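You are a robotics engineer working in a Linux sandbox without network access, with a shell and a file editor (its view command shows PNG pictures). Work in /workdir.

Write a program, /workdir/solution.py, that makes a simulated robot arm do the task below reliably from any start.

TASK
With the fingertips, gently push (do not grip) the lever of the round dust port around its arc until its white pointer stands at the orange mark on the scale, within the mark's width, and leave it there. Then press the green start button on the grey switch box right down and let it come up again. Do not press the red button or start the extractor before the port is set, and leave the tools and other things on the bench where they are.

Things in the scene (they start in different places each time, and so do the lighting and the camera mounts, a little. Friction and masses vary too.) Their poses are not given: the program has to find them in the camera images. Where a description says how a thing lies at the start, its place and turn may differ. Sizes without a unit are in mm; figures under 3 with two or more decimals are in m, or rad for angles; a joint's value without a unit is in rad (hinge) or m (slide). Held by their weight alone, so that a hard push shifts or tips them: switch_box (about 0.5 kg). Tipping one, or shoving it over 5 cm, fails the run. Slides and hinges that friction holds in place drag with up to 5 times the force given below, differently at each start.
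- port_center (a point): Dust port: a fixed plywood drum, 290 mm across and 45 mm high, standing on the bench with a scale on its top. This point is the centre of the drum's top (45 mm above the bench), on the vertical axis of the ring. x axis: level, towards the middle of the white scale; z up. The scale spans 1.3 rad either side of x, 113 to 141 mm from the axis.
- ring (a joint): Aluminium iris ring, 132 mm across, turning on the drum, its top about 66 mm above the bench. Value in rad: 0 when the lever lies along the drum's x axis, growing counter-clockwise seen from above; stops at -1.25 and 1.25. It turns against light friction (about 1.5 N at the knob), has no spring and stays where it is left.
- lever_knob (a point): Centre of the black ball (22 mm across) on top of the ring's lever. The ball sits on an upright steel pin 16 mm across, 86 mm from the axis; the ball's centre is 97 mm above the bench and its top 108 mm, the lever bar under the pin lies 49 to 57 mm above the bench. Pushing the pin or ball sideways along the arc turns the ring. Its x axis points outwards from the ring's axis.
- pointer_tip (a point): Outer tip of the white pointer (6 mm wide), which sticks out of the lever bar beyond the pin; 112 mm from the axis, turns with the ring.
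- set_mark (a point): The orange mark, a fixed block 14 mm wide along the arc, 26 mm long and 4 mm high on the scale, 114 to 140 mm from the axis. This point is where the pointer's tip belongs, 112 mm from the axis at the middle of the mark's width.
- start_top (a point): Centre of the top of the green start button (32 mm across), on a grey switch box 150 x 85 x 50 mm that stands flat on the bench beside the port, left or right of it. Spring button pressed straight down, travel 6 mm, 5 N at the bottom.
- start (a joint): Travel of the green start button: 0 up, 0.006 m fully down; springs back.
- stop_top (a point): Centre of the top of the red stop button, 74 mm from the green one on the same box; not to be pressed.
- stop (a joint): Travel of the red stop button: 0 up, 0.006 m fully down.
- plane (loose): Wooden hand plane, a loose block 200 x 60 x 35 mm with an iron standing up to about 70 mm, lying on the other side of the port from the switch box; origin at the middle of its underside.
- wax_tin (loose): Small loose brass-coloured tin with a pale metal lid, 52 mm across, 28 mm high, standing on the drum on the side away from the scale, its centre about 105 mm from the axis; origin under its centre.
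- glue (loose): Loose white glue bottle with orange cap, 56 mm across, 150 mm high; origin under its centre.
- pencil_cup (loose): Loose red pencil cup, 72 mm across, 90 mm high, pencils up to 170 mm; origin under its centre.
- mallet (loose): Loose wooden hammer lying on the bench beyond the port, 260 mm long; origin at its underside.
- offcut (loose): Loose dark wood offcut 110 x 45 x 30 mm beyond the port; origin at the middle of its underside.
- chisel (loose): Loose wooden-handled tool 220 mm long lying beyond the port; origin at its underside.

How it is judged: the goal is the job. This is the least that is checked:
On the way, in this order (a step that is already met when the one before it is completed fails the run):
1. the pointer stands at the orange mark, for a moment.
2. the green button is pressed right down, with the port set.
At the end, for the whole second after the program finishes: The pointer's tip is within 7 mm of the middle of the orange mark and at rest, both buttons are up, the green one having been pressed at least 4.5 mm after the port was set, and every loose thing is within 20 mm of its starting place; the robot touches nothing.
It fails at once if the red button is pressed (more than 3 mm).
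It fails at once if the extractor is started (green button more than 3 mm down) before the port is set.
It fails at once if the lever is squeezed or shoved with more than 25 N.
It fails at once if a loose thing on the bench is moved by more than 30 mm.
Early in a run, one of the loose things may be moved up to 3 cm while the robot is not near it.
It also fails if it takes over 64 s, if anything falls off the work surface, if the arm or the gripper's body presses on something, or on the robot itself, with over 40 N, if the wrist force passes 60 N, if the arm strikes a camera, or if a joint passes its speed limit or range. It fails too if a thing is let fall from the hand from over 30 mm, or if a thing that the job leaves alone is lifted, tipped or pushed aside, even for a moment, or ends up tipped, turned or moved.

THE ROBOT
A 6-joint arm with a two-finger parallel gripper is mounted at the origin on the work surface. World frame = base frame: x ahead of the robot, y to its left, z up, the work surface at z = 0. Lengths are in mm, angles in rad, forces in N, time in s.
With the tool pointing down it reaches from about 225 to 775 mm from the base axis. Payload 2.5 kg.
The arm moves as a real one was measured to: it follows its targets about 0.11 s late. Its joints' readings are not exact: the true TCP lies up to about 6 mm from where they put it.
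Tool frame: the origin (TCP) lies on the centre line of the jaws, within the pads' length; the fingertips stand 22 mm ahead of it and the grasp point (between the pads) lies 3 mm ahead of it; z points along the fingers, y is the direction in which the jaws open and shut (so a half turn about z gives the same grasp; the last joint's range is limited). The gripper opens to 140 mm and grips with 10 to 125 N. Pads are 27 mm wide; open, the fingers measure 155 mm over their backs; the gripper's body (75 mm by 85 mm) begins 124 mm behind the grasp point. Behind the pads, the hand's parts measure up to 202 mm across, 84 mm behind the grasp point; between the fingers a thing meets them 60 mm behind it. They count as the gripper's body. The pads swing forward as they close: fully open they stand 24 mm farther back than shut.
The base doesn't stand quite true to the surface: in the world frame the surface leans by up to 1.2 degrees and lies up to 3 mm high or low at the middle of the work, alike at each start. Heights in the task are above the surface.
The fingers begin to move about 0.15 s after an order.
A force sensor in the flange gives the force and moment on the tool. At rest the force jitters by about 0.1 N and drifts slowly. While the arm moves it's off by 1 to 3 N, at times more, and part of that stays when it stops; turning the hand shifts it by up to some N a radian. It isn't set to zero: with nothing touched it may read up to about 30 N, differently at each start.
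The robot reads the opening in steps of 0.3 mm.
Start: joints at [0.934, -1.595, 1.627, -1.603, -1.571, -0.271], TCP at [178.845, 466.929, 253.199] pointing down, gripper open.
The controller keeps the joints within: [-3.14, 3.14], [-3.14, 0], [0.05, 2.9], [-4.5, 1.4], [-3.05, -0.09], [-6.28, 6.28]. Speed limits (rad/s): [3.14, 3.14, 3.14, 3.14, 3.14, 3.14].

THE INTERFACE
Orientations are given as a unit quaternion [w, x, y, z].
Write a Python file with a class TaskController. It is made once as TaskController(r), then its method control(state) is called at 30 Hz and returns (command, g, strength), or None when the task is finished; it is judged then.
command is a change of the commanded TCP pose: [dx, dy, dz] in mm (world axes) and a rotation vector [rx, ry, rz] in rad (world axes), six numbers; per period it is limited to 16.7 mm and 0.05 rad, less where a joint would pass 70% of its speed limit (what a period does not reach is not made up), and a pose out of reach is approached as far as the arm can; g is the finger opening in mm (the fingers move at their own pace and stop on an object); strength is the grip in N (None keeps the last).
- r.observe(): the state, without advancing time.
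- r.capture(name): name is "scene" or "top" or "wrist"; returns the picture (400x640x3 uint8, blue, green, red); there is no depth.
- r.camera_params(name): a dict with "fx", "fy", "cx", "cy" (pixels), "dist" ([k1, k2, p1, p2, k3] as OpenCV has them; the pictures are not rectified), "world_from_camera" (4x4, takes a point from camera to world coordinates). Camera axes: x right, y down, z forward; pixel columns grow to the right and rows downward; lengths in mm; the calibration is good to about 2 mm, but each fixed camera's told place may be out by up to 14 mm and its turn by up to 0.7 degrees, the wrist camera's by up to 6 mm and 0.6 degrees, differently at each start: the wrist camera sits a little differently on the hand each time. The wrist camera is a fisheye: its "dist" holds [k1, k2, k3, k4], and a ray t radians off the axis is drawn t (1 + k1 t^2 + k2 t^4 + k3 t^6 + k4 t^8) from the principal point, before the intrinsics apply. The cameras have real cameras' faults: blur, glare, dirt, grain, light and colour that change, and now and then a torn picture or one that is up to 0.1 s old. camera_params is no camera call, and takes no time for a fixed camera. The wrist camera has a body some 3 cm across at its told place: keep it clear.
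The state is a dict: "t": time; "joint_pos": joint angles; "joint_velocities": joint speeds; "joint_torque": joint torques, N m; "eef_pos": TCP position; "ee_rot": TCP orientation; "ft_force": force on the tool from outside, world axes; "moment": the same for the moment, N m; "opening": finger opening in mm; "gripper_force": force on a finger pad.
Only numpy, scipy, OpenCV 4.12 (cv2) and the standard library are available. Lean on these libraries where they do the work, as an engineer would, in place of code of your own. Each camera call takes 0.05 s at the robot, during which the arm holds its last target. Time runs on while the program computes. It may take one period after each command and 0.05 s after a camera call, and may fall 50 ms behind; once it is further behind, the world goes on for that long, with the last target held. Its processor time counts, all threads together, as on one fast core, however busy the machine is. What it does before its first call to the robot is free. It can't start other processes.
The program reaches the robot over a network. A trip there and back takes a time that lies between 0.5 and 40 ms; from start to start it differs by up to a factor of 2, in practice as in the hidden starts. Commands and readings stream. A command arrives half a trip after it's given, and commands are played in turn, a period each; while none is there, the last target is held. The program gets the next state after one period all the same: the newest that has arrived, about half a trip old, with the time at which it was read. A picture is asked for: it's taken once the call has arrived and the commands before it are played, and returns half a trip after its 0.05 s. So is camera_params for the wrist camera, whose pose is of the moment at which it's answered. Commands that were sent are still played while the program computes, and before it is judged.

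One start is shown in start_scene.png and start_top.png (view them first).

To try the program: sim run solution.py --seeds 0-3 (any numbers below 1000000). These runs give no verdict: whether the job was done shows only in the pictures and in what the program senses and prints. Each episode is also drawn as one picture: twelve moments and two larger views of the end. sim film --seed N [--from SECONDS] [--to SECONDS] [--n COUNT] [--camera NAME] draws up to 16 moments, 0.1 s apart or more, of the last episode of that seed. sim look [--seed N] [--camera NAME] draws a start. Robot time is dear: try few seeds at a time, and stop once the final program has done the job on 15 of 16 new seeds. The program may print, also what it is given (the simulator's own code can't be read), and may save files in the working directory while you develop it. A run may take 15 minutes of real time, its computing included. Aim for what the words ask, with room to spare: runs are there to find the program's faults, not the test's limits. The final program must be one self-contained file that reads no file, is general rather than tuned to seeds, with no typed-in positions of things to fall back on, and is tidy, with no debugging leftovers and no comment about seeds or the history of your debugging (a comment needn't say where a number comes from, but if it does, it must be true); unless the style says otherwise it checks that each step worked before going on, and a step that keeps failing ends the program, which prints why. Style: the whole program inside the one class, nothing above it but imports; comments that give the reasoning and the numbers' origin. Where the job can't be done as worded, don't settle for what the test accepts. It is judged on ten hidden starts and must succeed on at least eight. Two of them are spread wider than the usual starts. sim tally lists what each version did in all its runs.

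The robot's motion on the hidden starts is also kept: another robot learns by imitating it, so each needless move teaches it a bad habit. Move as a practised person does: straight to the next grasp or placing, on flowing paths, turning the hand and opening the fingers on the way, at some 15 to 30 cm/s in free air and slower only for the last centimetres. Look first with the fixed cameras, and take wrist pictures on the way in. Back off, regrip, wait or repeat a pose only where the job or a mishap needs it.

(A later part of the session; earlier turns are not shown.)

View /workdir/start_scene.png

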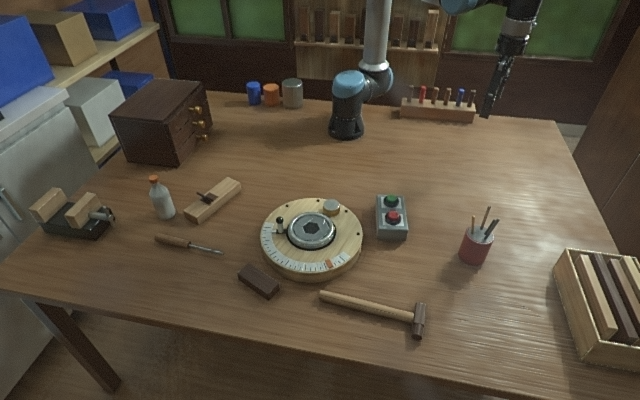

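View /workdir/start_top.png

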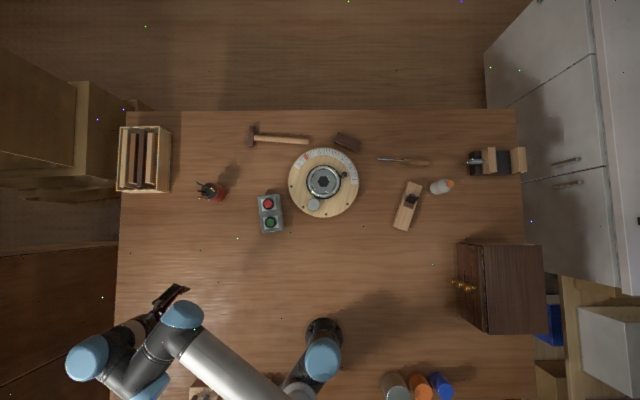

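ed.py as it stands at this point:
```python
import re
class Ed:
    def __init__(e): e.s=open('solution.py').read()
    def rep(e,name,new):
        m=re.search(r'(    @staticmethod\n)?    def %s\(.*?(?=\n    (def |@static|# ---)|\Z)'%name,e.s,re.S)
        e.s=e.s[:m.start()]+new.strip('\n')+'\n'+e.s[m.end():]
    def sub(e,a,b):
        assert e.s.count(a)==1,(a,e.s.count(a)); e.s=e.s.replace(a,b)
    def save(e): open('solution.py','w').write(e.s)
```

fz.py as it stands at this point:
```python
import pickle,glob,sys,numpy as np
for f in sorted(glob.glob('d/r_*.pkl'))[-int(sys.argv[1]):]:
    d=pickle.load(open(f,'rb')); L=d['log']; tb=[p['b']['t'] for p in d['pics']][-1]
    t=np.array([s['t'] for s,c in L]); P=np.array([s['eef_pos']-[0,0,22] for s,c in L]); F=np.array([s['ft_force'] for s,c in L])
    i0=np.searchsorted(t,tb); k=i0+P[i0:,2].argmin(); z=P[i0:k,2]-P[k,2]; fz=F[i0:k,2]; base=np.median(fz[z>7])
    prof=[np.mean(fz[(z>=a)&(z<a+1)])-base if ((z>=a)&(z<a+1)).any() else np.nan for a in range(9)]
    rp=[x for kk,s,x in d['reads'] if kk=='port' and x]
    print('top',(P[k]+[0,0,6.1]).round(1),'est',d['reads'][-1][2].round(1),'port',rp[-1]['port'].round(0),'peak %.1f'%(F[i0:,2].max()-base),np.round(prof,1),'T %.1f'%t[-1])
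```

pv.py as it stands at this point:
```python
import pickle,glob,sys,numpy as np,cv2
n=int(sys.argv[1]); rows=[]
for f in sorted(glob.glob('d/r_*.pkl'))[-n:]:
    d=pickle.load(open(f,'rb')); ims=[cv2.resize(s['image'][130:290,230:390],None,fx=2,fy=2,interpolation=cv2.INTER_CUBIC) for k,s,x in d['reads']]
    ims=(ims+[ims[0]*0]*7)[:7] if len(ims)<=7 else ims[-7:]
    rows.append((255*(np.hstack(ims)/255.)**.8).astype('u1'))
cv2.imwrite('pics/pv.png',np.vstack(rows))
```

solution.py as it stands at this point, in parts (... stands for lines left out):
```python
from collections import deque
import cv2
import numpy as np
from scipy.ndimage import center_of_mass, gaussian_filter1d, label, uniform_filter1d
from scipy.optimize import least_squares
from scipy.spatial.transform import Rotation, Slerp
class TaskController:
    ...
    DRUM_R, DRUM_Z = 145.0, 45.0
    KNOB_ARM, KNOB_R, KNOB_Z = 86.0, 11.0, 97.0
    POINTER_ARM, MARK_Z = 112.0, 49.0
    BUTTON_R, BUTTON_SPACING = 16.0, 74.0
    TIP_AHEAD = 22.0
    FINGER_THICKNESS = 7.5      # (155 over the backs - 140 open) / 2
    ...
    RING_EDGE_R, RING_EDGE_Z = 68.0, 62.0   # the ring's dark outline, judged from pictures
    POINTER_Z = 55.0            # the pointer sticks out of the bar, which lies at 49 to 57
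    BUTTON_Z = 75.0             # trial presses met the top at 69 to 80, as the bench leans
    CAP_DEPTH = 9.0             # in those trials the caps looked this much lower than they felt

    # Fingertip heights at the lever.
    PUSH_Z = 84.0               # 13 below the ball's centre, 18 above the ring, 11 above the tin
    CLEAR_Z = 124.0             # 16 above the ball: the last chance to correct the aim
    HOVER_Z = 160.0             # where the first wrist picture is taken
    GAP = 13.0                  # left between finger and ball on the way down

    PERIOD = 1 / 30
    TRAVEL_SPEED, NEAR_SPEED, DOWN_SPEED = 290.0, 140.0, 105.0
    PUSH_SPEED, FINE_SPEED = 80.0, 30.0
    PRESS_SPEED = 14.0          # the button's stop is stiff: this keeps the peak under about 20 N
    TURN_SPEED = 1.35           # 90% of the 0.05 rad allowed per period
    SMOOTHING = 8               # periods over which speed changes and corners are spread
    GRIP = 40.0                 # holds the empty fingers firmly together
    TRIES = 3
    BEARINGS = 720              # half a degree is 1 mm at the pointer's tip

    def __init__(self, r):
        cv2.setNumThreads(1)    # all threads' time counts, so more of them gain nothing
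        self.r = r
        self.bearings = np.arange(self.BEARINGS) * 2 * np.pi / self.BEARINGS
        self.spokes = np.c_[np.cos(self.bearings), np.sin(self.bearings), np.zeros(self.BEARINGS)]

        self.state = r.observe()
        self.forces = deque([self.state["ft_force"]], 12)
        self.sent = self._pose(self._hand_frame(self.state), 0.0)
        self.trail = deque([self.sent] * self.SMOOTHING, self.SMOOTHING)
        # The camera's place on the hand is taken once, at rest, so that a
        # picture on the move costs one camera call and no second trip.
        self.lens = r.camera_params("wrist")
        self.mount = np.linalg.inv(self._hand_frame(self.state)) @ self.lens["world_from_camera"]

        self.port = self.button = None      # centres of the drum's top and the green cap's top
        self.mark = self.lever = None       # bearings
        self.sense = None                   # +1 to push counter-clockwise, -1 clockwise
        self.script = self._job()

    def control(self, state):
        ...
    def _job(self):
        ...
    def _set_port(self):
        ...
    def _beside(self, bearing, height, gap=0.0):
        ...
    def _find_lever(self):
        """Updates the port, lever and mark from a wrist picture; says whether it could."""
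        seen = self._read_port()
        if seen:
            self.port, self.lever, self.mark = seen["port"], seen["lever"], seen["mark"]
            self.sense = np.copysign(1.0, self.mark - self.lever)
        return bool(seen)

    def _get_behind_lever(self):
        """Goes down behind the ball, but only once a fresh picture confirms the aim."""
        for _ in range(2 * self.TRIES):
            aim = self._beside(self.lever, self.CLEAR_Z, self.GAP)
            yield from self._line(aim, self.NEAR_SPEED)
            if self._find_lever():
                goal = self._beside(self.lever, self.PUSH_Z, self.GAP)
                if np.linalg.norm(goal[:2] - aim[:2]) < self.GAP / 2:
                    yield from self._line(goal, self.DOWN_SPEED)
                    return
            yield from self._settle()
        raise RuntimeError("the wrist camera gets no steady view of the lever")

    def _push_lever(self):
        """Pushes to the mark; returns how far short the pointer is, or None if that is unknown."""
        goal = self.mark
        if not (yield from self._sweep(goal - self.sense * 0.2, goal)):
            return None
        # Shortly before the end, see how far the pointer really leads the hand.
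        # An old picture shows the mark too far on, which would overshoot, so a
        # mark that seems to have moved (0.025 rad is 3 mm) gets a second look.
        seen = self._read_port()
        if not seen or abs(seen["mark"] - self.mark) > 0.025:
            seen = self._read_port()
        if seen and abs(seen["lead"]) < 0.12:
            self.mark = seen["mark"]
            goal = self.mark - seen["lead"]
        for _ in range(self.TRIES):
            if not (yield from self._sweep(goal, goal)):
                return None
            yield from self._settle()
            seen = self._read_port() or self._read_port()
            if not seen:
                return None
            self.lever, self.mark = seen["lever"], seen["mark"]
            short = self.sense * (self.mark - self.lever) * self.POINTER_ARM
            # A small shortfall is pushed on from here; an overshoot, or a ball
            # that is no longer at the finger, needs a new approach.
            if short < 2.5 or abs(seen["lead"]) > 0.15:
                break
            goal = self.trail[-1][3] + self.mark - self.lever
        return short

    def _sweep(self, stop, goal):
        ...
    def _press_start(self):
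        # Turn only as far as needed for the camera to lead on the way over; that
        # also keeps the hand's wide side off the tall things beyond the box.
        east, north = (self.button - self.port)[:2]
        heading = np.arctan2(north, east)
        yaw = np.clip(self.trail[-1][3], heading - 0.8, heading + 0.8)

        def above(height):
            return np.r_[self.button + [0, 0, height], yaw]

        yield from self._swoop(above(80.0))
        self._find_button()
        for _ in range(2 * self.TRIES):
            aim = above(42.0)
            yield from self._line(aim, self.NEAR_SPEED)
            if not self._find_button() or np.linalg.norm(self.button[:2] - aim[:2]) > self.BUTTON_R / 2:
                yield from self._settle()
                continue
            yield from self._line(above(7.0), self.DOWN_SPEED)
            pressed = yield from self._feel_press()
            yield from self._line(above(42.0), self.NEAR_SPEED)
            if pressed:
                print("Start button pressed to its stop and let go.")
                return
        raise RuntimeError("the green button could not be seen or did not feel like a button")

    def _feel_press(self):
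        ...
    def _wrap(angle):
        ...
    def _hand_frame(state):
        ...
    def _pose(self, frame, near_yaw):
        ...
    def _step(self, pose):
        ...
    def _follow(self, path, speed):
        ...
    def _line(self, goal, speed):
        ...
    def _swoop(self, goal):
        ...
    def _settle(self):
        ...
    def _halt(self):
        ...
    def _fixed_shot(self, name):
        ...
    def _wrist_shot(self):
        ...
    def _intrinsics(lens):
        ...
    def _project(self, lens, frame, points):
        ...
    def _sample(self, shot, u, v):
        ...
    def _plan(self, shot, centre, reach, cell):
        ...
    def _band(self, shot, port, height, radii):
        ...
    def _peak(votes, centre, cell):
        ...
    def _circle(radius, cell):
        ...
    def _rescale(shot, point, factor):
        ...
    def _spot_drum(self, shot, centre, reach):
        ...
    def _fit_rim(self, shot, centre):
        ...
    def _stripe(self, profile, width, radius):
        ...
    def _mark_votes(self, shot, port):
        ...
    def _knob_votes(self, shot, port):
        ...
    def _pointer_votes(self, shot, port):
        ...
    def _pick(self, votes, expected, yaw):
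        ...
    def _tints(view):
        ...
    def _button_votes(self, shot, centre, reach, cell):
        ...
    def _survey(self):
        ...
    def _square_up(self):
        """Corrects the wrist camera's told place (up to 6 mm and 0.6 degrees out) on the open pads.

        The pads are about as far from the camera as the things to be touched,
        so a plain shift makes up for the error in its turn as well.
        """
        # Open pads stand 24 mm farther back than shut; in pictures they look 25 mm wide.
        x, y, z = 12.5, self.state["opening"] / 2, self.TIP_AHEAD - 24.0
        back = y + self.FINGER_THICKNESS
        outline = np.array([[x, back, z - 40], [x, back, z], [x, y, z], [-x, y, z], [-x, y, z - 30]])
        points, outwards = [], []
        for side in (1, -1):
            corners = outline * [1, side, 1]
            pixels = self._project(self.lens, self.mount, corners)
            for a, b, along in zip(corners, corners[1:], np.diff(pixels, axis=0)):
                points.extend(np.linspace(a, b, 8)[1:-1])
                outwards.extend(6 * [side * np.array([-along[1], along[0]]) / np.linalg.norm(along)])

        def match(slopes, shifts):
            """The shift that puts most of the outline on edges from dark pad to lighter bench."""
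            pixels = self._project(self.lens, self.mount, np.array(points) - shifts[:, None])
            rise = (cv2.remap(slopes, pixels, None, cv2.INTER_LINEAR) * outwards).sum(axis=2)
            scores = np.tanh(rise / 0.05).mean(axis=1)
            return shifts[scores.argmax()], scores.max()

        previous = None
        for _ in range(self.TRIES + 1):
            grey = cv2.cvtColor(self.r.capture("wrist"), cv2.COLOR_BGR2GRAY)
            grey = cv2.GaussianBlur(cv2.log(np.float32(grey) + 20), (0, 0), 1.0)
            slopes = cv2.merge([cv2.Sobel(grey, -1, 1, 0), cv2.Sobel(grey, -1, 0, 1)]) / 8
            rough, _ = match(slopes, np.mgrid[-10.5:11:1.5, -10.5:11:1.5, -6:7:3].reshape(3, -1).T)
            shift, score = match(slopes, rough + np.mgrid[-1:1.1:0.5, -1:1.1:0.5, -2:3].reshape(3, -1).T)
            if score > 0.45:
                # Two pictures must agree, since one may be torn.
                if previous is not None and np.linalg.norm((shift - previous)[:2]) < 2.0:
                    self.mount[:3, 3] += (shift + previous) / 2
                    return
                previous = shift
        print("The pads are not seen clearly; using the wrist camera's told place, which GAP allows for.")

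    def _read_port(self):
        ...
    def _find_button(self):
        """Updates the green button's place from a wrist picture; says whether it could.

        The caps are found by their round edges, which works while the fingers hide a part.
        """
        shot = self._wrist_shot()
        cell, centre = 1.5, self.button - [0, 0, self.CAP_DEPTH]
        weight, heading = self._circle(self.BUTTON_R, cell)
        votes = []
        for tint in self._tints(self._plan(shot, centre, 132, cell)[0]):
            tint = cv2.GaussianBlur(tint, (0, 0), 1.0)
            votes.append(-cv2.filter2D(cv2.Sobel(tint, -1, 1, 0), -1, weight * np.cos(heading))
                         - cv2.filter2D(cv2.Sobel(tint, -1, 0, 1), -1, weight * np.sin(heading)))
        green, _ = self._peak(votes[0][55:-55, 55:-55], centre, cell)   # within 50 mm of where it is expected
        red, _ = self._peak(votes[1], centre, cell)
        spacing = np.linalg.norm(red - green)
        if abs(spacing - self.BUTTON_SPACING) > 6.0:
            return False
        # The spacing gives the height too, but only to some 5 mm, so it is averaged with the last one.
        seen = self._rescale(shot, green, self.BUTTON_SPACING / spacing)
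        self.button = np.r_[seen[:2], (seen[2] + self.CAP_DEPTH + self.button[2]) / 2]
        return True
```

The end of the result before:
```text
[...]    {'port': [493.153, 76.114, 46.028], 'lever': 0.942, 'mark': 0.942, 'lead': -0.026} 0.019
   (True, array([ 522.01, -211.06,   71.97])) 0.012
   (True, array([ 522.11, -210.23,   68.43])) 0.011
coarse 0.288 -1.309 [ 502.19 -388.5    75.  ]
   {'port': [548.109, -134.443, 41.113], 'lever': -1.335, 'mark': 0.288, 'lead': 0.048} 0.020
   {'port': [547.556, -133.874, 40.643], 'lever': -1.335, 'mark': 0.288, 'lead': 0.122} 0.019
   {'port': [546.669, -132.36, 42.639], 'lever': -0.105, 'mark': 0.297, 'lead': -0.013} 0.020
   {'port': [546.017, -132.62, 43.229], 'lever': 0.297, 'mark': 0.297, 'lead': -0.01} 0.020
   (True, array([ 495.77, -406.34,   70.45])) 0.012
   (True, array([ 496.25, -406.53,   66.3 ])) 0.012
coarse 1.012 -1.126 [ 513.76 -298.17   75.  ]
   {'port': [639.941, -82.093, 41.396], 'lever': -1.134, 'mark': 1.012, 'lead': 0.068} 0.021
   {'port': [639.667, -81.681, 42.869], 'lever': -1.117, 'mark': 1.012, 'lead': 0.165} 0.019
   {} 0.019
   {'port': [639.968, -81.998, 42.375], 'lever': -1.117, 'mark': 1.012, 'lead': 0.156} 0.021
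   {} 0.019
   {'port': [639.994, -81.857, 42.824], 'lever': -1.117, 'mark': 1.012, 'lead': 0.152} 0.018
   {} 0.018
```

```bash
cd /workdir; sh mkdev.sh; sim run dev.py --seeds 9; sim run dev.py --seeds 0; sim run dev.py --seeds 12; sh mkdev.sh 0.09; sim run dev.py --seeds 2
sed -i "s/tb=\[p\['b'\]\['t'\] for p in d\['pics'\]\]\[-1\]/tb=[p['b']['t'] for p in d['pics']][-3]/; s/d\['reads'\]\[-1\]\[2\]/d['reads'][-3][2]/" fz.py; python3 fz.py 4;  sed -i 's/\*7)\[:7\] if len(ims)<=7 else ims\[-7:\]/*7)[:7] if len(ims)<=7 else ims[-7:]/' pv.py; python3 pv.py 4
```

View /workdir/pics/pv.png

```text
seed 9: ran (16.38 s, 0.07 s of it while the program computed)
  peaks (forces smoothed over 0.04 s; joint_speed as a share of its limit): {'wrist_N': 16.57, 'joint_speed': 0.33}
  printed:
    port 3.36 ([640.7, -82.9, 40.7], 'miss -240.4 lead 0.075 mark 1.012') [0.2, None]
    port 3.76 ([639.8, -85.0, 32.8], 'miss -241.4 lead 0.136 mark 1.012') [0.18, None]
    port 6.59 ([639.8, -79.5, 42.9], 'miss -47.9 lead -0.053 mark 1.021') [0.29, 0.19]
    port 7.45 ([639.5, -79.6, 43.1], 'miss 2.9 lead -0.033 mark 1.012') [0.31, 0.23]
    Port set: the pointer is 2.9 mm from the middle of the mark.
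    button 9.68 True [ 501.4 -313.7   74.3]
    button 10.08 True [ 501.7 -314.4   72.8]
    Start button pressed to its stop and let go.
    CHECK
    port 14.74 ([639.7, -79.4, 43.1], 'miss 2.9 lead 0.029 mark 1.012') [0.36, 0.2]
seed 9 drawn, picture: /workdir/pics/film_27_9.png
1 run
seed 0: ran (14.34 s, 0.05 s of it while the program computed)
  peaks (forces smoothed over 0.04 s; joint_speed as a share of its limit): {'wrist_N': 19.92, 'joint_speed': 0.26}
  printed:
    port 2.72 ([535.3, 48.0, 41.5], 'miss -149.5 lead 0.035 mark 0.166') [0.17, None]
    port 3.08 ([529.6, 53.9, 44.5], 'miss -146.6 lead 0.151 mark 0.166') [0.22, None]
    port 3.53 ([529.6, 53.5, 43.7], 'miss -146.6 lead 0.177 mark 0.166') [0.25, None]
    port 5.36 ([529.0, 55.5, 44.8], 'miss -45.0 lead -0.024 mark 0.148') [0.28, 0.1]
    port 6.16 ([528.5, 55.8, 44.8], 'miss -2.0 lead -0.030 mark 0.157') [0.25, 0.13]
    Port set: the pointer is 2.0 mm from the middle of the mark.
    button 8.26 True [ 422.1 -323.6   70.9]
    button 8.65 True [ 423.  -324.2   67.2]
    Start button pressed to its stop and let go.
    CHECK
    port 12.70 ([528.1, 55.9, 45.7], 'miss -2.0 lead -0.016 mark 0.157') [0.15, 0.09]
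seed 0 drawn, picture: /workdir/pics/film_28_0.png
1 run
seed 12: ran (13.52 s, 0.06 s of it while the program computed)
  peaks (forces smoothed over 0.04 s; joint_speed as a share of its limit): {'wrist_N': 15.45, 'joint_speed': 0.26}
  printed:
    port 2.78 ([475.0, -9.6, 44.2], 'miss -134.9 lead 0.025 mark -0.201') [0.57, None]
    port 3.14 ([475.3, -9.9, 44.6], 'miss -134.9 lead 0.124 mark -0.201') [0.62, None]
    port 4.88 ([474.3, -8.1, 44.5], 'miss -42.0 lead 0.001 mark -0.201') [0.15, 0.4]
    port 5.67 ([473.4, -7.6, 45.5], 'miss 0.0 lead -0.006 mark -0.209') [0.64, 0.43]
    Port set: the pointer is 0.0 mm from the middle of the mark.
    button 7.26 True [ 547.7 -337.2   73.9]
    button 7.65 True [ 547.3 -338.8   74. ]
    Start button pressed to its stop and let go.
    CHECK
    port 11.88 ([473.0, -7.4, 46.0], 'miss 0.0 lead 0.000 mark -0.209') [0.58, 0.46]
seed 12 drawn, picture: /workdir/pics/film_29_12.png
1 run
seed 2: ran (17.17 s, 0.07 s of it while the program computed)
  peaks (forces smoothed over 0.04 s; joint_speed as a share of its limit): {'wrist_N': 13.03, 'joint_speed': 0.27}
  printed:
    port 2.79 ([542.3, 43.1, 44.1], 'miss -98.7 lead 0.058 mark -0.297') [0.21, 0.1]
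    port 3.16 ([542.8, 42.9, 43.2], 'miss -97.7 lead 0.143 mark -0.305') [0.2, 0.11]
    port 4.53 ([544.0, 43.3, 43.7], 'miss -51.8 lead -0.033 mark -0.262') [0.22, 0.12]
    port 4.58 ([544.1, 43.4, 43.8], 'miss -49.8 lead -0.033 mark -0.236') [0.22, 0.12]
    port 5.57 ([544.2, 44.0, 45.0], 'miss 17.6 lead -0.033 mark -0.305') [0.24, 0.14]
    port 6.09 ([544.0, 43.6, 44.5], 'miss 17.6 lead 0.037 mark -0.305') [0.22, 0.14]
    port 6.95 ([543.6, 43.6, 44.6], 'miss 18.6 lead 0.000 mark -0.305') [0.25, 0.15]
    port 7.55 ([543.8, 43.8, 44.0], 'miss 18.6 lead -0.138 mark -0.305') [0.28, 0.14]
    port 8.35 ([544.0, 43.5, 44.4], 'miss 0.0 lead -0.002 mark -0.305') [0.21, 0.12]
    Port set: the pointer is 0.0 mm from the middle of the mark.
    button 10.51 True [ 522.4 -391.    74.1]
    button 10.87 True [ 523.3 -392.2   73.3]
    Start button pressed to its stop and let go.
    CHECK
    port 15.53 ([543.5, 43.5, 44.4], 'miss -0.0 lead 0.000 mark -0.305') [0.21, 0.12]
seed 2 drawn, picture: /workdir/pics/film_30_2.png
1 run
top [ 502.  -314.7   69.8] est [ 501.7 -314.4   72.8] port [640. -79.  43.] peak 17.9 [8.3 3.9 3.5 3.2 2.9 2.2 0.8 0.3 0.1] T 12.2
top [ 423.2 -324.5   70.3] est [ 423.  -324.2   67.2] port [528.  56.  46.] peak 21.3 [10.6  4.4  4.   3.   2.7  2.   0.4  0.  -0.1] T 10.3
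top [ 547.6 -339.1   69.3] est [ 547.3 -338.8   74. ] port [473.  -7.  46.] peak 17.0 [8.5 4.4 4.  3.5 2.7 2.4 1.5 0.3 0.2] T 9.9
top [ 523.3 -392.3   69.2] est [ 523.3 -392.2   73.3] port [544.  44.  44.] peak 14.6 [ 7.5  4.   3.2  3.1  2.6  1.9  0.7 -0.7 -0.2] T 13.1
```

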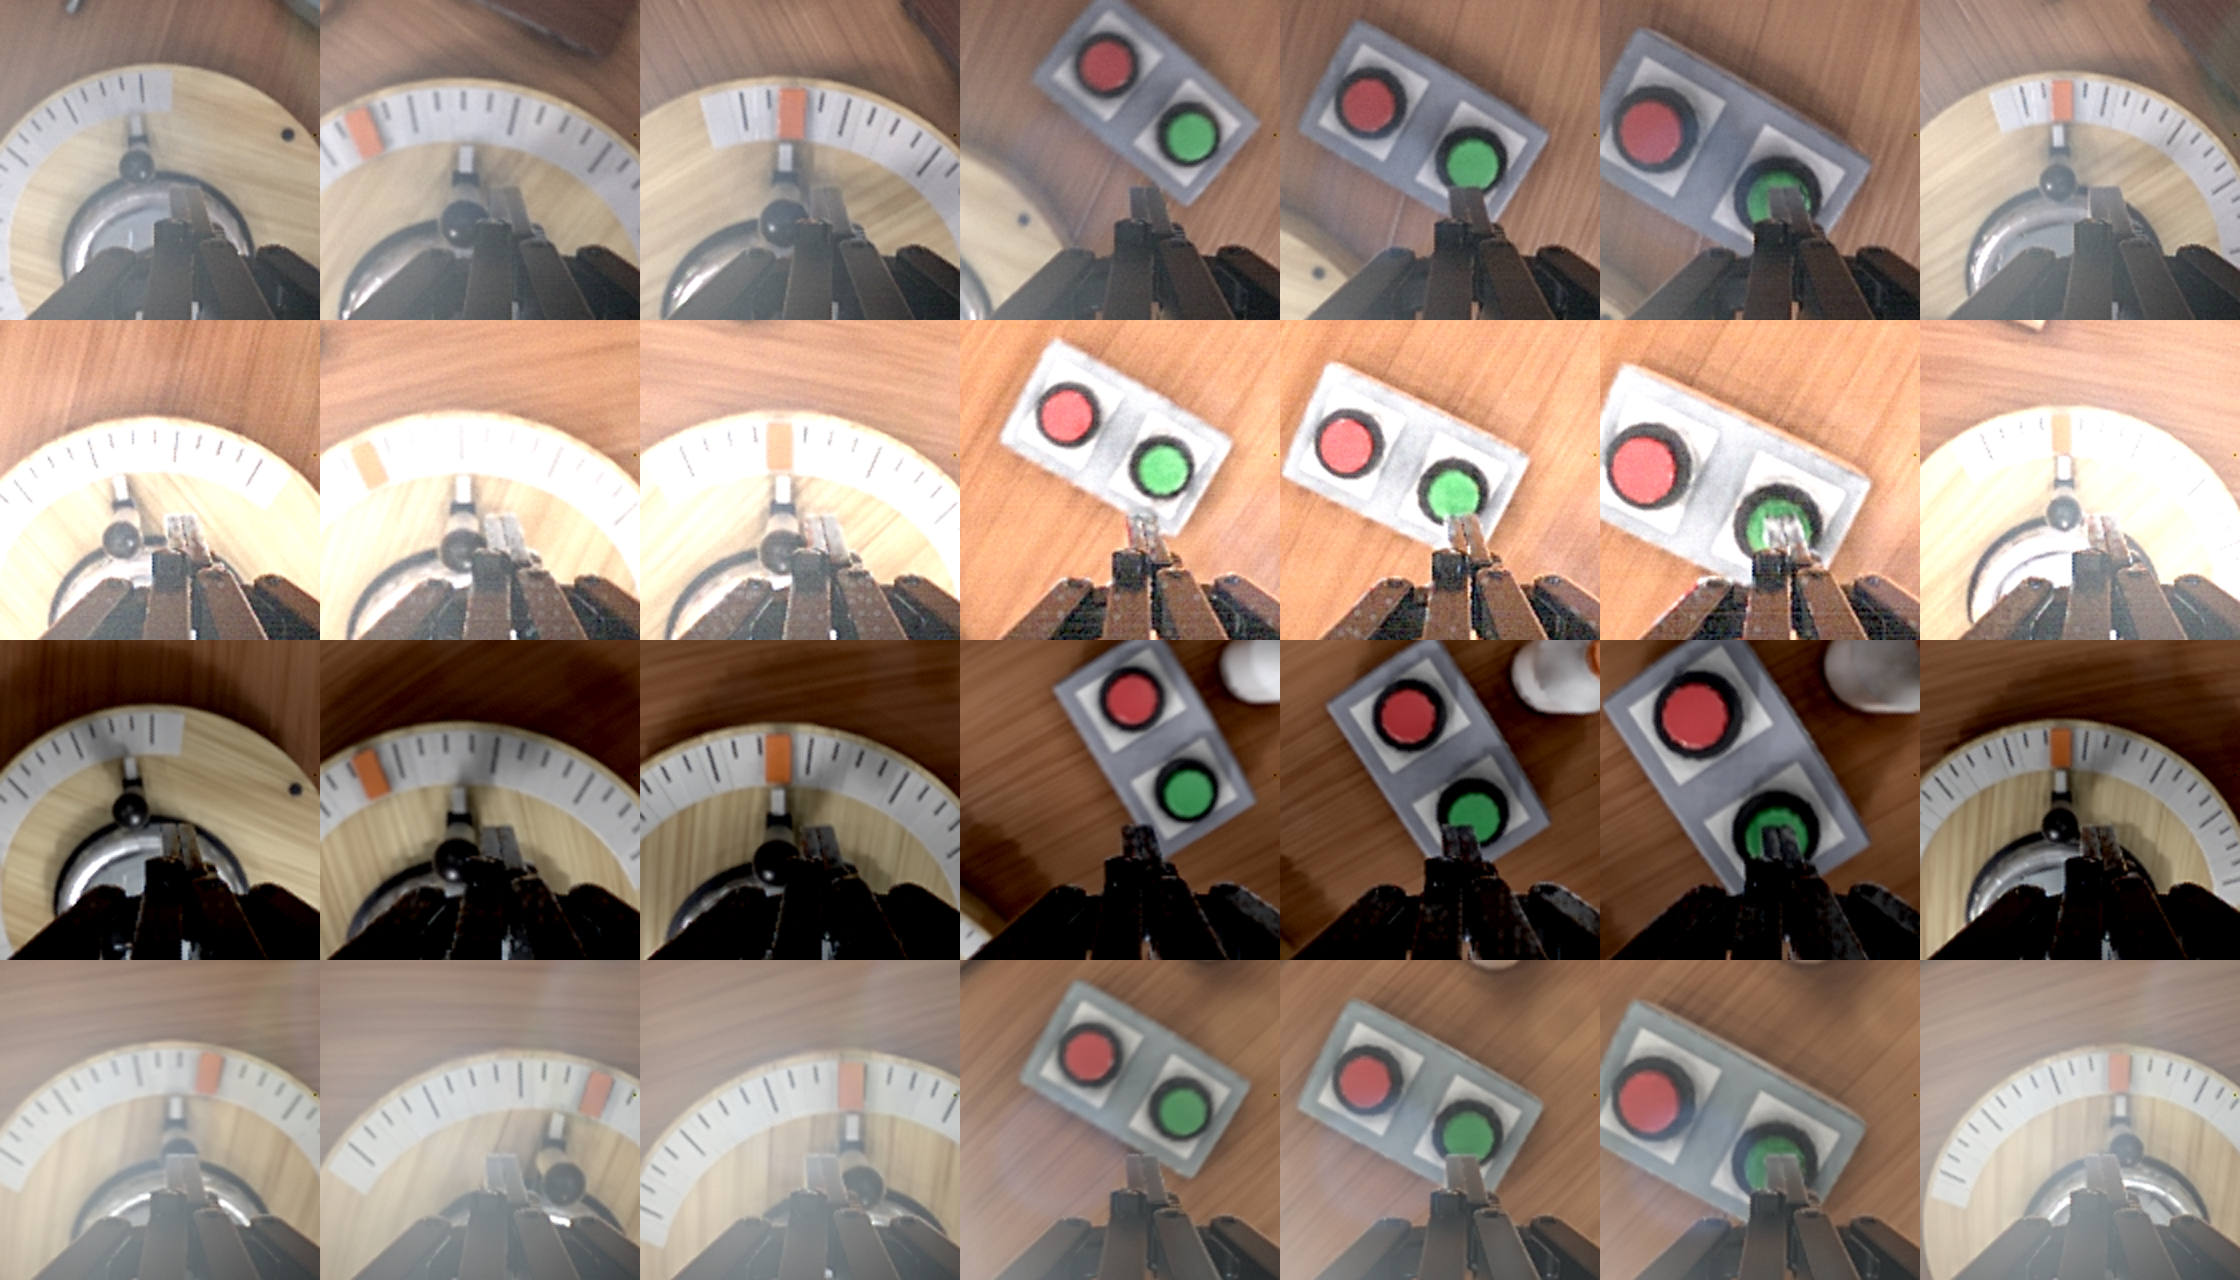

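```bash
cd /workdir; python3 - <<'E'
from ed import Ed
e=Ed()
e.sub('''        # Shortly before the end, see how far the pointer really leads the hand.
        # An old picture shows the mark too far on, which would overshoot, so a
        # mark that seems to have moved (0.025 rad is 3 mm) gets a second look.
        seen = self._read_port()
        if not seen or abs(seen["mark"] - self.mark) > 0.025:
            seen = self._read_port()
        if seen and abs(seen["lead"]) < 0.12:
            self.mark = seen["mark"]
            goal = self.mark - seen["lead"]
''','''        # Shortly before the end, see how far the pointer really leads the hand.
        # An old picture shows the mark too far on, and overshooting is the dearer
        # mistake, so of the mark's two known bearings the nearer one counts.
        seen = self._read_port()
        if seen and abs(seen["lead"]) < 0.12:
            goal = min(self.mark, seen["mark"], key=lambda mark: self.sense * mark) - seen["lead"]
''')
e.sub('''            self.port, self.lever, self.mark = seen["port"], seen["lever"], seen["mark"]
''','''            # On the way down an old picture puts the port too low, so the highest reading counts.
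            self.port_heights.append(seen["port"][2])
            self.port = np.r_[seen["port"][:2], max(self.port_heights)]
            self.lever, self.mark = seen["lever"], seen["mark"]
''')
e.sub('''        self.mark = self.lever = None ''','''        self.port_heights = []
        self.mark = self.lever = None ''')
e.sub('''            if self._find_lever():
                goal = self._beside(self.lever, self.PUSH_Z, self.GAP)
                if np.linalg.norm(goal[:2] - aim[:2]) < self.GAP / 2:
                    yield from self._line(goal, self.DOWN_SPEED)
                    return
            yield from self._settle()
''','''            if not self._find_lever():
                yield from self._settle()
                continue
            goal = self._beside(self.lever, self.PUSH_Z, self.GAP)
            if np.linalg.norm(goal[:2] - aim[:2]) < self.GAP / 2:
                yield from self._line(goal, self.DOWN_SPEED)
                return
''')
e.sub('''            if not self._find_button() or np.linalg.norm(self.button[:2] - aim[:2]) > self.BUTTON_R / 2:
                yield from self._settle()
                continue
''','''            if not self._find_button():
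                yield from self._settle()
                continue
            if np.linalg.norm(self.button[:2] - aim[:2]) > self.BUTTON_R / 2:
                continue    # a large correction is confirmed by another picture first
''')
e.sub('''        # The spacing gives the height too, but only to some 5 mm, so it is averaged with the last one.
        seen = self._rescale(shot, green, self.BUTTON_SPACING / spacing)
        self.button = np.r_[seen[:2], (seen[2] + self.CAP_DEPTH + self.button[2]) / 2]
''','''        # The spacing gives the height too, but only to some 5 mm, so it is averaged with the last one.
        # Too low a guess would meet the button at speed, hence the floor.
        seen = self._rescale(shot, green, self.BUTTON_SPACING / spacing)
        height = max((seen[2] + self.CAP_DEPTH + self.button[2]) / 2, self.BUTTON_Z - 4.0)
        self.button = np.r_[seen[:2], height]
''')
e.sub("PRESS_SPEED = 14.0          # the button's stop is stiff: this keeps the peak under about 20 N","PRESS_SPEED = 13.0          # the button's stop is stiff and the arm reacts late: peaks near 20 N")
e.sub('''        east, north = (self.button - self.port)[:2]
        heading = np.arctan2(north, east)
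''','''        dx, dy = (self.button - self.port)[:2]
        heading = np.arctan2(dy, dx)
''')
e.sub('''using the wrist camera's told place, which GAP allows for.")''','''using the wrist camera's told place.")''')
e.sub("GAP = 13.0                  # left between finger and ball on the way down","GAP = 13.0                  # finger to ball on the way down; more than the wrist camera's told error")
e.save()
E
sim run solution.py --seeds 100-103
```

```text
seed 100: ran (11.51 s)
  peaks (forces smoothed over 0.04 s; joint_speed as a share of its limit): {'wrist_N': 15.75, 'joint_speed': 0.26}
  printed:
    Port set: the pointer is 2.0 mm from the middle of the mark.
    Start button pressed to its stop and let go.
seed 101: ran (11.63 s)
  peaks (forces smoothed over 0.04 s; joint_speed as a share of its limit): {'wrist_N': 16.08, 'joint_speed': 0.26}
  printed:
    Port set: the pointer is 0.0 mm from the middle of the mark.
    Start button pressed to its stop and let go.
seed 102: ran (11.52 s)
  peaks (forces smoothed over 0.04 s; joint_speed as a share of its limit): {'wrist_N': 16.55, 'joint_speed': 0.28}
  printed:
    Port set: the pointer is 0.0 mm from the middle of the mark.
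    Start button pressed to its stop and let go.
seed 103: ran (11.93 s)
  peaks (forces smoothed over 0.04 s; joint_speed as a share of its limit): {'wrist_N': 19.27, 'joint_speed': 0.29}
  printed:
    Port set: the pointer is 0.0 mm from the middle of the mark.
    Start button pressed to its stop and let go.
seed 100 drawn, picture: /workdir/pics/film_34_100.png
seed 101 drawn, picture: /workdir/pics/film_34_101.png
seed 102 drawn, picture: /workdir/pics/film_34_102.png
seed 103 drawn, picture: /workdir/pics/film_34_103.png
4 run
```

View /workdir/pics/film_34_103.png

```bash
cd /workdir; sim run solution.py --seeds 104-109 | grep -v drawn; sim tally | tail -4
```

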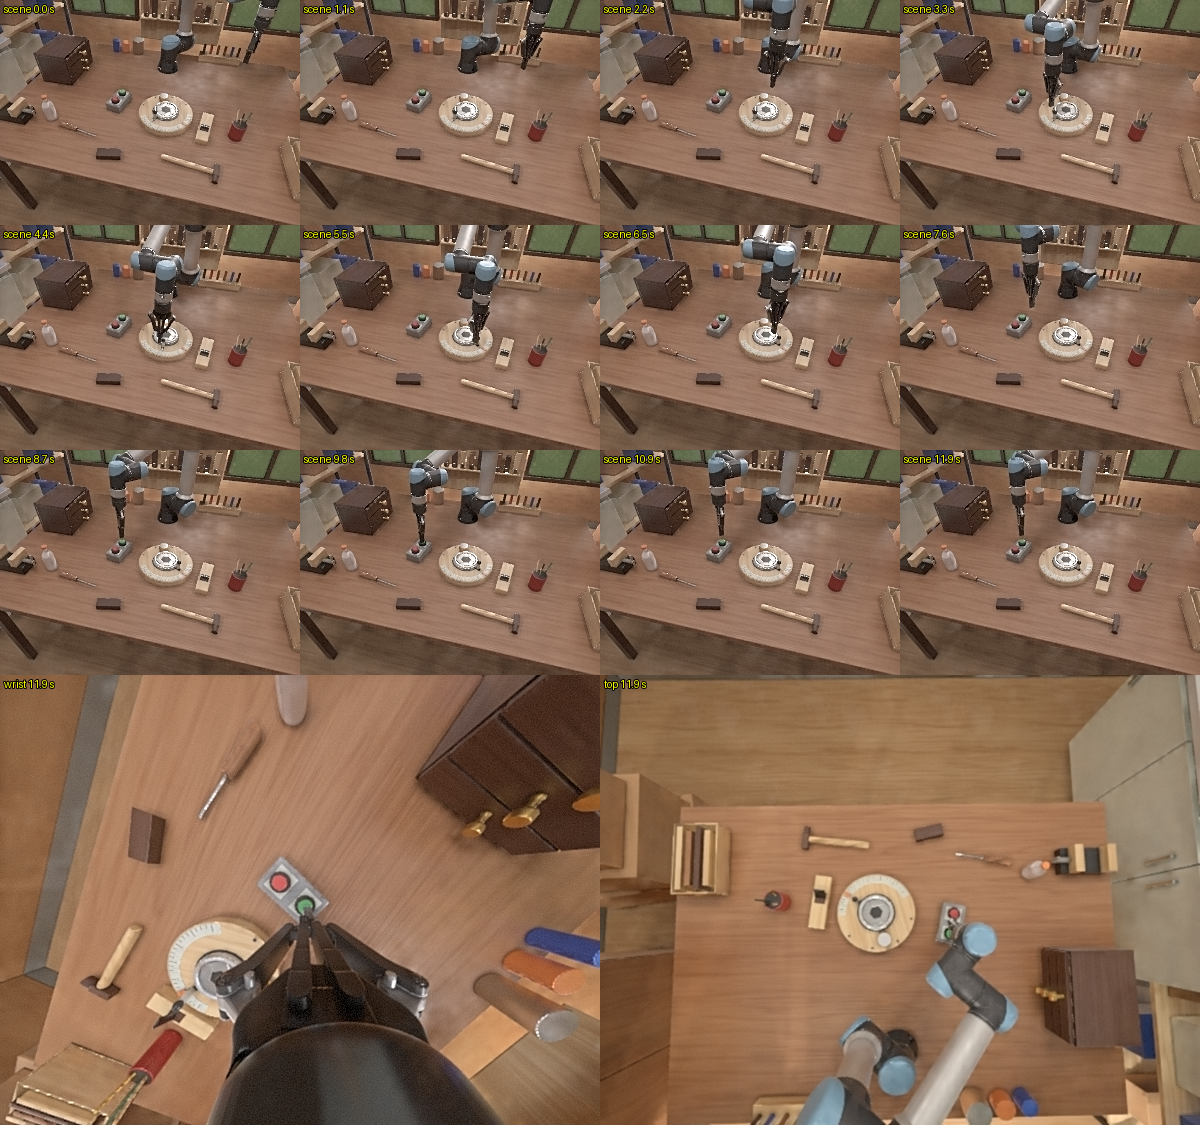

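```text
seed 104: ran (12.05 s)
  peaks (forces smoothed over 0.04 s; joint_speed as a share of its limit): {'wrist_N': 18.94, 'joint_speed': 0.27}
  printed:
    Port set: the pointer is 1.0 mm from the middle of the mark.
    Start button pressed to its stop and let go.
seed 105: ran (11.91 s)
  peaks (forces smoothed over 0.04 s; joint_speed as a share of its limit): {'wrist_N': 15.03, 'joint_speed': 0.26}
  printed:
    Port set: the pointer is 1.0 mm from the middle of the mark.
    Start button pressed to its stop and let go.
seed 106: ran (11.4 s)
  peaks (forces smoothed over 0.04 s; joint_speed as a share of its limit): {'wrist_N': 19.42, 'joint_speed': 0.26}
  printed:
    Port set: the pointer is 1.0 mm from the middle of the mark.
    Start button pressed to its stop and let go.
seed 107: ran (13.5 s)
  peaks (forces smoothed over 0.04 s; joint_speed as a share of its limit): {'wrist_N': 16.64, 'joint_speed': 0.26}
  printed:
    Port set: the pointer is 0.0 mm from the middle of the mark.
    Start button pressed to its stop and let go.
seed 108: ran (13.1 s)
  peaks (forces smoothed over 0.04 s; joint_speed as a share of its limit): {'wrist_N': 14.02, 'joint_speed': 0.27}
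  printed:
    Port set: the pointer is 2.0 mm from the middle of the mark.
    Start button pressed to its stop and let go.
seed 109: ran (11.63 s)
  peaks (forces smoothed over 0.04 s; joint_speed as a share of its limit): {'wrist_N': 15.75, 'joint_speed': 0.26}
  printed:
    Port set: the pointer is 1.0 mm from the middle of the mark.
    Start button pressed to its stop and let go.
6 run
version 6, dev.py: 4 runs, on seeds 8-11; peak wrist force 16 N, highest fall 0 mm, largest shift of a thing to be left alone 0 mm
version 7, dev.py: 3 runs, on seeds 0,9,12; peak wrist force 20 N, highest fall 0 mm, largest shift of a thing to be left alone 0 mm
version 8, dev.py: 1 runs, on seeds 2; peak wrist force 13 N, highest fall 0 mm, largest shift of a thing to be left alone 0 mm
version 9, solution.py as it stands: 10 runs, on seeds 100-109; peak wrist force 19 N, highest fall 0 mm, largest shift of a thing to be left alone 0 mm
```

```bash
cd /workdir; sim run solution.py --seeds 110-115 | grep -v drawn; sim tally | tail -2; python3 - <<'E'
import glob,cv2,numpy as np
o=[]
for s in range(100,116):
    im=cv2.imread(glob.glob(f'pics/film_*_{s}.png')[0]); c=cv2.resize(im[840:990,790:990],None,fx=2.5,fy=2.5,interpolation=cv2.INTER_CUBIC)
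    cv2.putText(c,str(s),(5,22),0,.8,(0,255,255),2); o.append(c)
cv2.imwrite('pics/ends.png',np.vstack([np.hstack(o[i:i+4]) for i in range(0,16,4)]))
E
```

View /workdir/pics/ends.png

```text
seed 110: ran (11.87 s)
  peaks (forces smoothed over 0.04 s; joint_speed as a share of its limit): {'wrist_N': 14.89, 'joint_speed': 0.26}
  printed:
    Port set: the pointer is 0.0 mm from the middle of the mark.
    Start button pressed to its stop and let go.
seed 111: ran (13.02 s)
  peaks (forces smoothed over 0.04 s; joint_speed as a share of its limit): {'wrist_N': 13.26, 'joint_speed': 0.32}
  printed:
    Port set: the pointer is 1.0 mm from the middle of the mark.
    Start button pressed to its stop and let go.
seed 112: ran (10.88 s)
  peaks (forces smoothed over 0.04 s; joint_speed as a share of its limit): {'wrist_N': 17.62, 'joint_speed': 0.26}
  printed:
    Port set: the pointer is 0.0 mm from the middle of the mark.
    Start button pressed to its stop and let go.
seed 113: ran (11.22 s)
  peaks (forces smoothed over 0.04 s; joint_speed as a share of its limit): {'wrist_N': 22.86, 'joint_speed': 0.25}
  printed:
    Port set: the pointer is 0.0 mm from the middle of the mark.
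    Start button pressed to its stop and let go.
seed 114: ran (12.42 s)
  peaks (forces smoothed over 0.04 s; joint_speed as a share of its limit): {'wrist_N': 13.02, 'joint_speed': 0.26}
  printed:
    Port set: the pointer is 1.0 mm from the middle of the mark.
    Start button pressed to its stop and let go.
seed 115: ran (12.48 s)
  peaks (forces smoothed over 0.04 s; joint_speed as a share of its limit): {'wrist_N': 13.6, 'joint_speed': 0.26}
  printed:
    Port set: the pointer is 1.0 mm from the middle of the mark.
    Start button pressed to its stop and let go.
6 run
version 8, dev.py: 1 runs, on seeds 2; peak wrist force 13 N, highest fall 0 mm, largest shift of a thing to be left alone 0 mm
version 9, solution.py as it stands: 16 runs, on seeds 100-115; peak wrist force 23 N, highest fall 0 mm, largest shift of a thing to be left alone 0 mm
```

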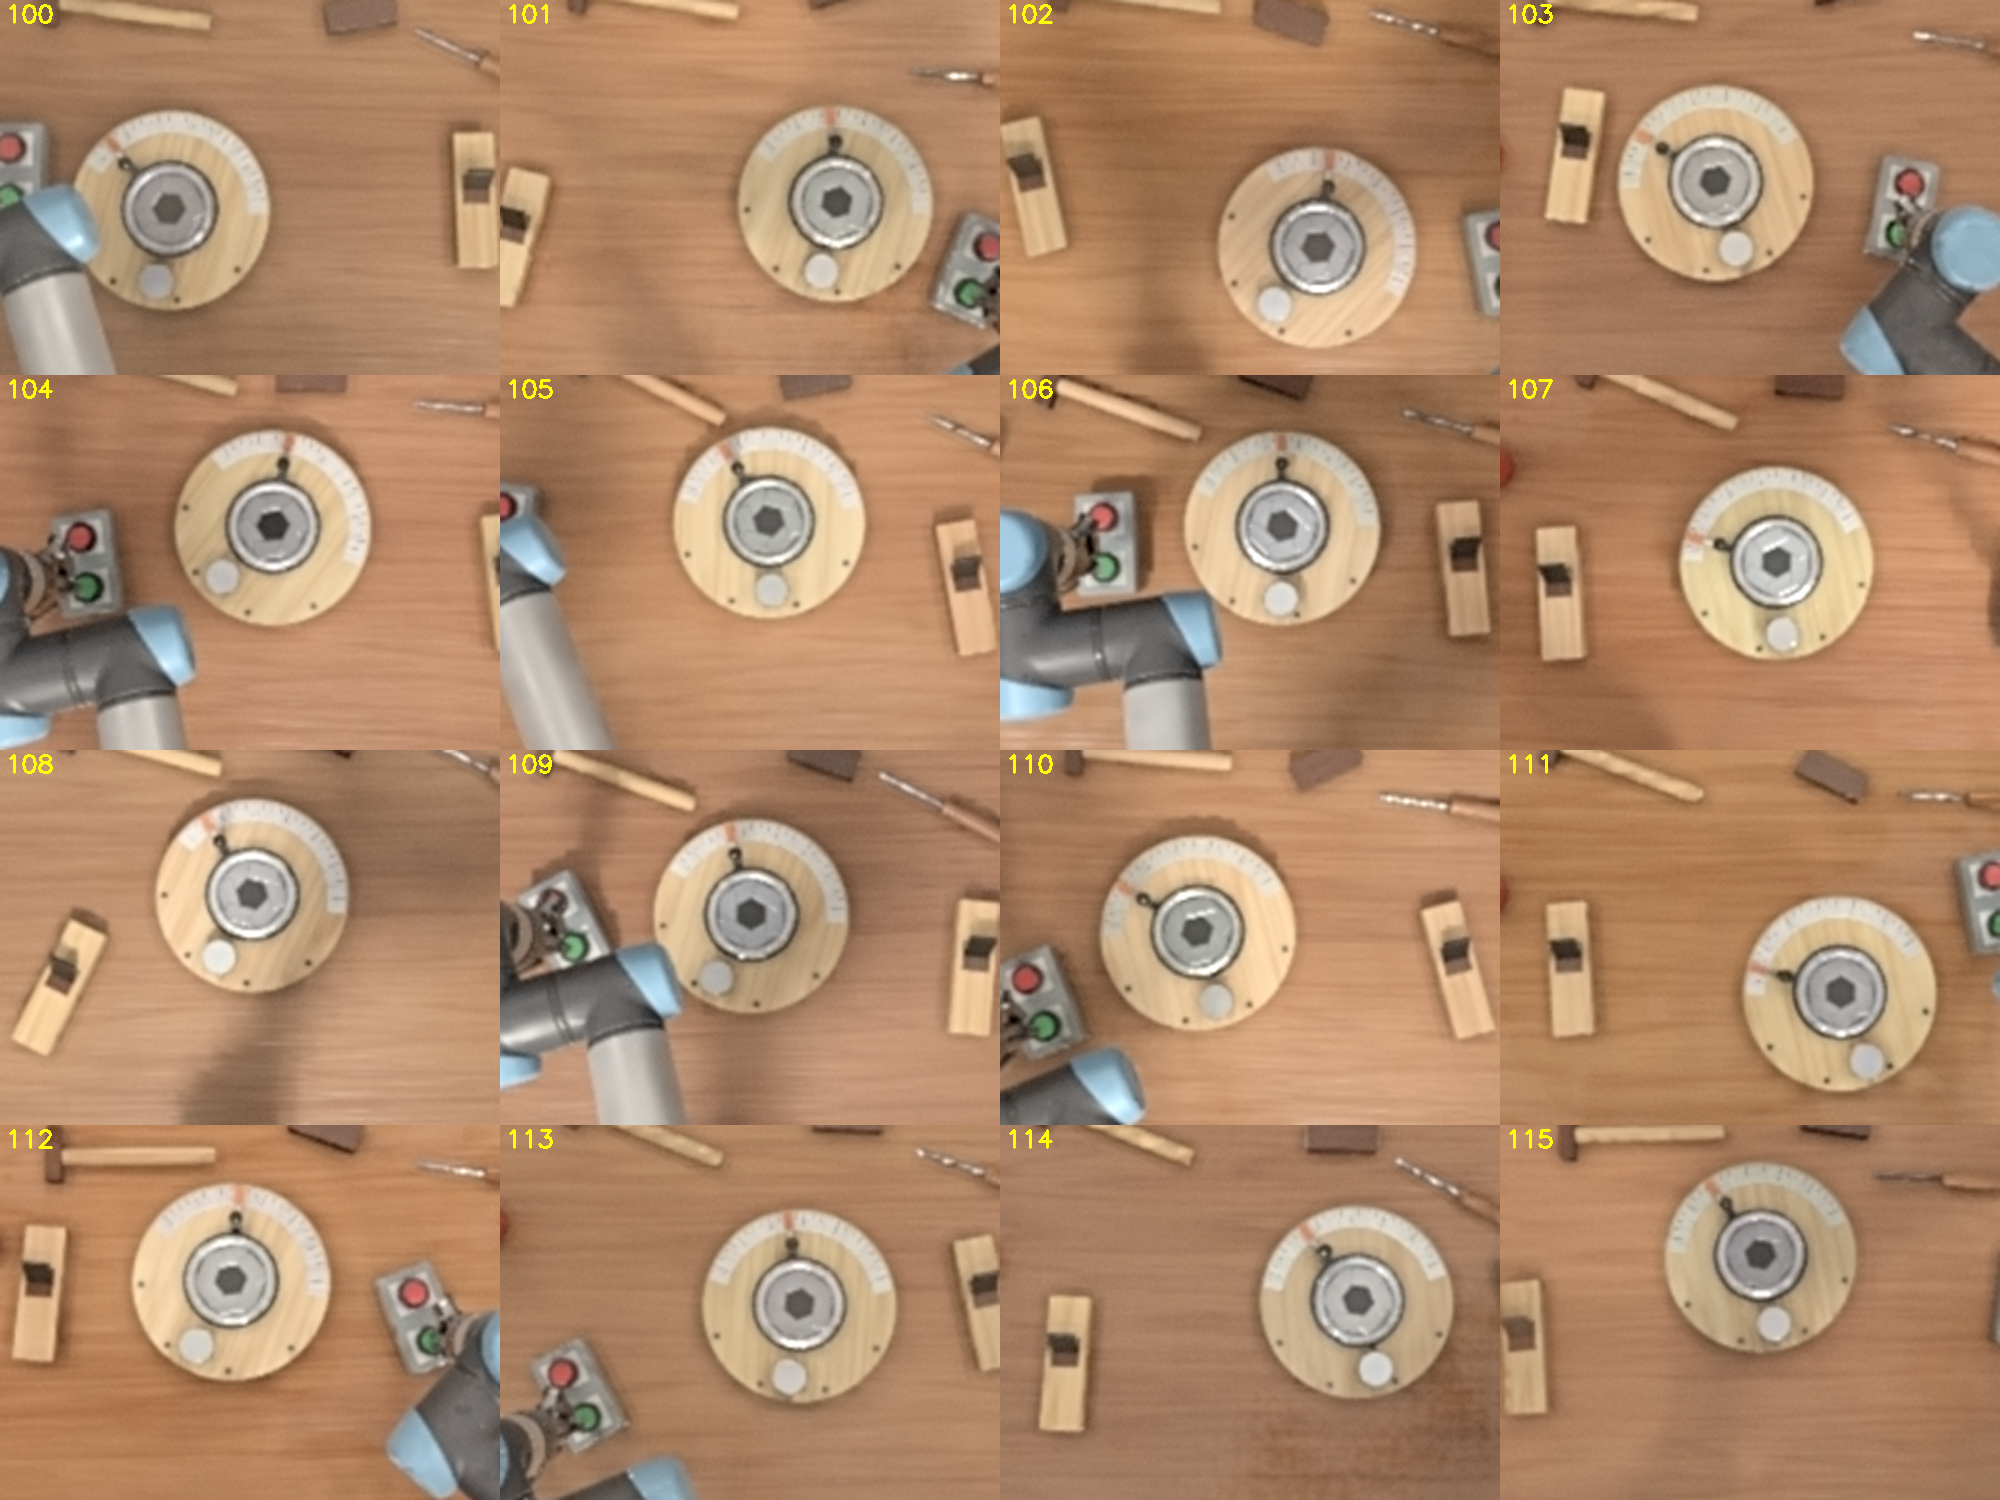

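```bash
cd /workdir; rm -rf d __pycache__ coarse.py dev.py ed.py fz.py grab.py lg.py mkdev.sh o.py off*.py prof.py pv.py survey.py v.py w.py; ls; grep -niE 'seed|debug|pickle|open\(' solution.py; wc -l solution.py; sim tally
```

```text
pics
solution.py
start_scene.png
start_top.png
565 solution.py
version 1, grab.py: 2 runs, on seeds 0-1; peak wrist force 0 N, highest fall 0 mm, largest shift of a thing to be left alone 0 mm
version 2, grab.py: 14 runs, on seeds 2-15; peak wrist force 0 N, highest fall 0 mm, largest shift of a thing to be left alone 0 mm
version 3, survey.py: 4 runs, on seeds 0-3; peak wrist force 3 N, highest fall 0 mm, largest shift of a thing to be left alone 0 mm
version 4, dev.py: 1 runs, on seeds 1; peak wrist force 64 N, highest fall 0 mm, largest shift of a thing to be left alone 0 mm
version 5, dev.py: 1 runs, on seeds 1; peak wrist force 14 N, highest fall 0 mm, largest shift of a thing to be left alone 0 mm
version 6, dev.py: 4 runs, on seeds 8-11; peak wrist force 16 N, highest fall 0 mm, largest shift of a thing to be left alone 0 mm
version 7, dev.py: 3 runs, on seeds 0,9,12; peak wrist force 20 N, highest fall 0 mm, largest shift of a thing to be left alone 0 mm
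version 8, dev.py: 1 runs, on seeds 2; peak wrist force 13 N, highest fall 0 mm, largest shift of a thing to be left alone 0 mm
version 9, solution.py as it stands: 16 runs, on seeds 100-115; peak wrist force 23 N, highest fall 0 mm, largest shift of a thing to be left alone 0 mm
```

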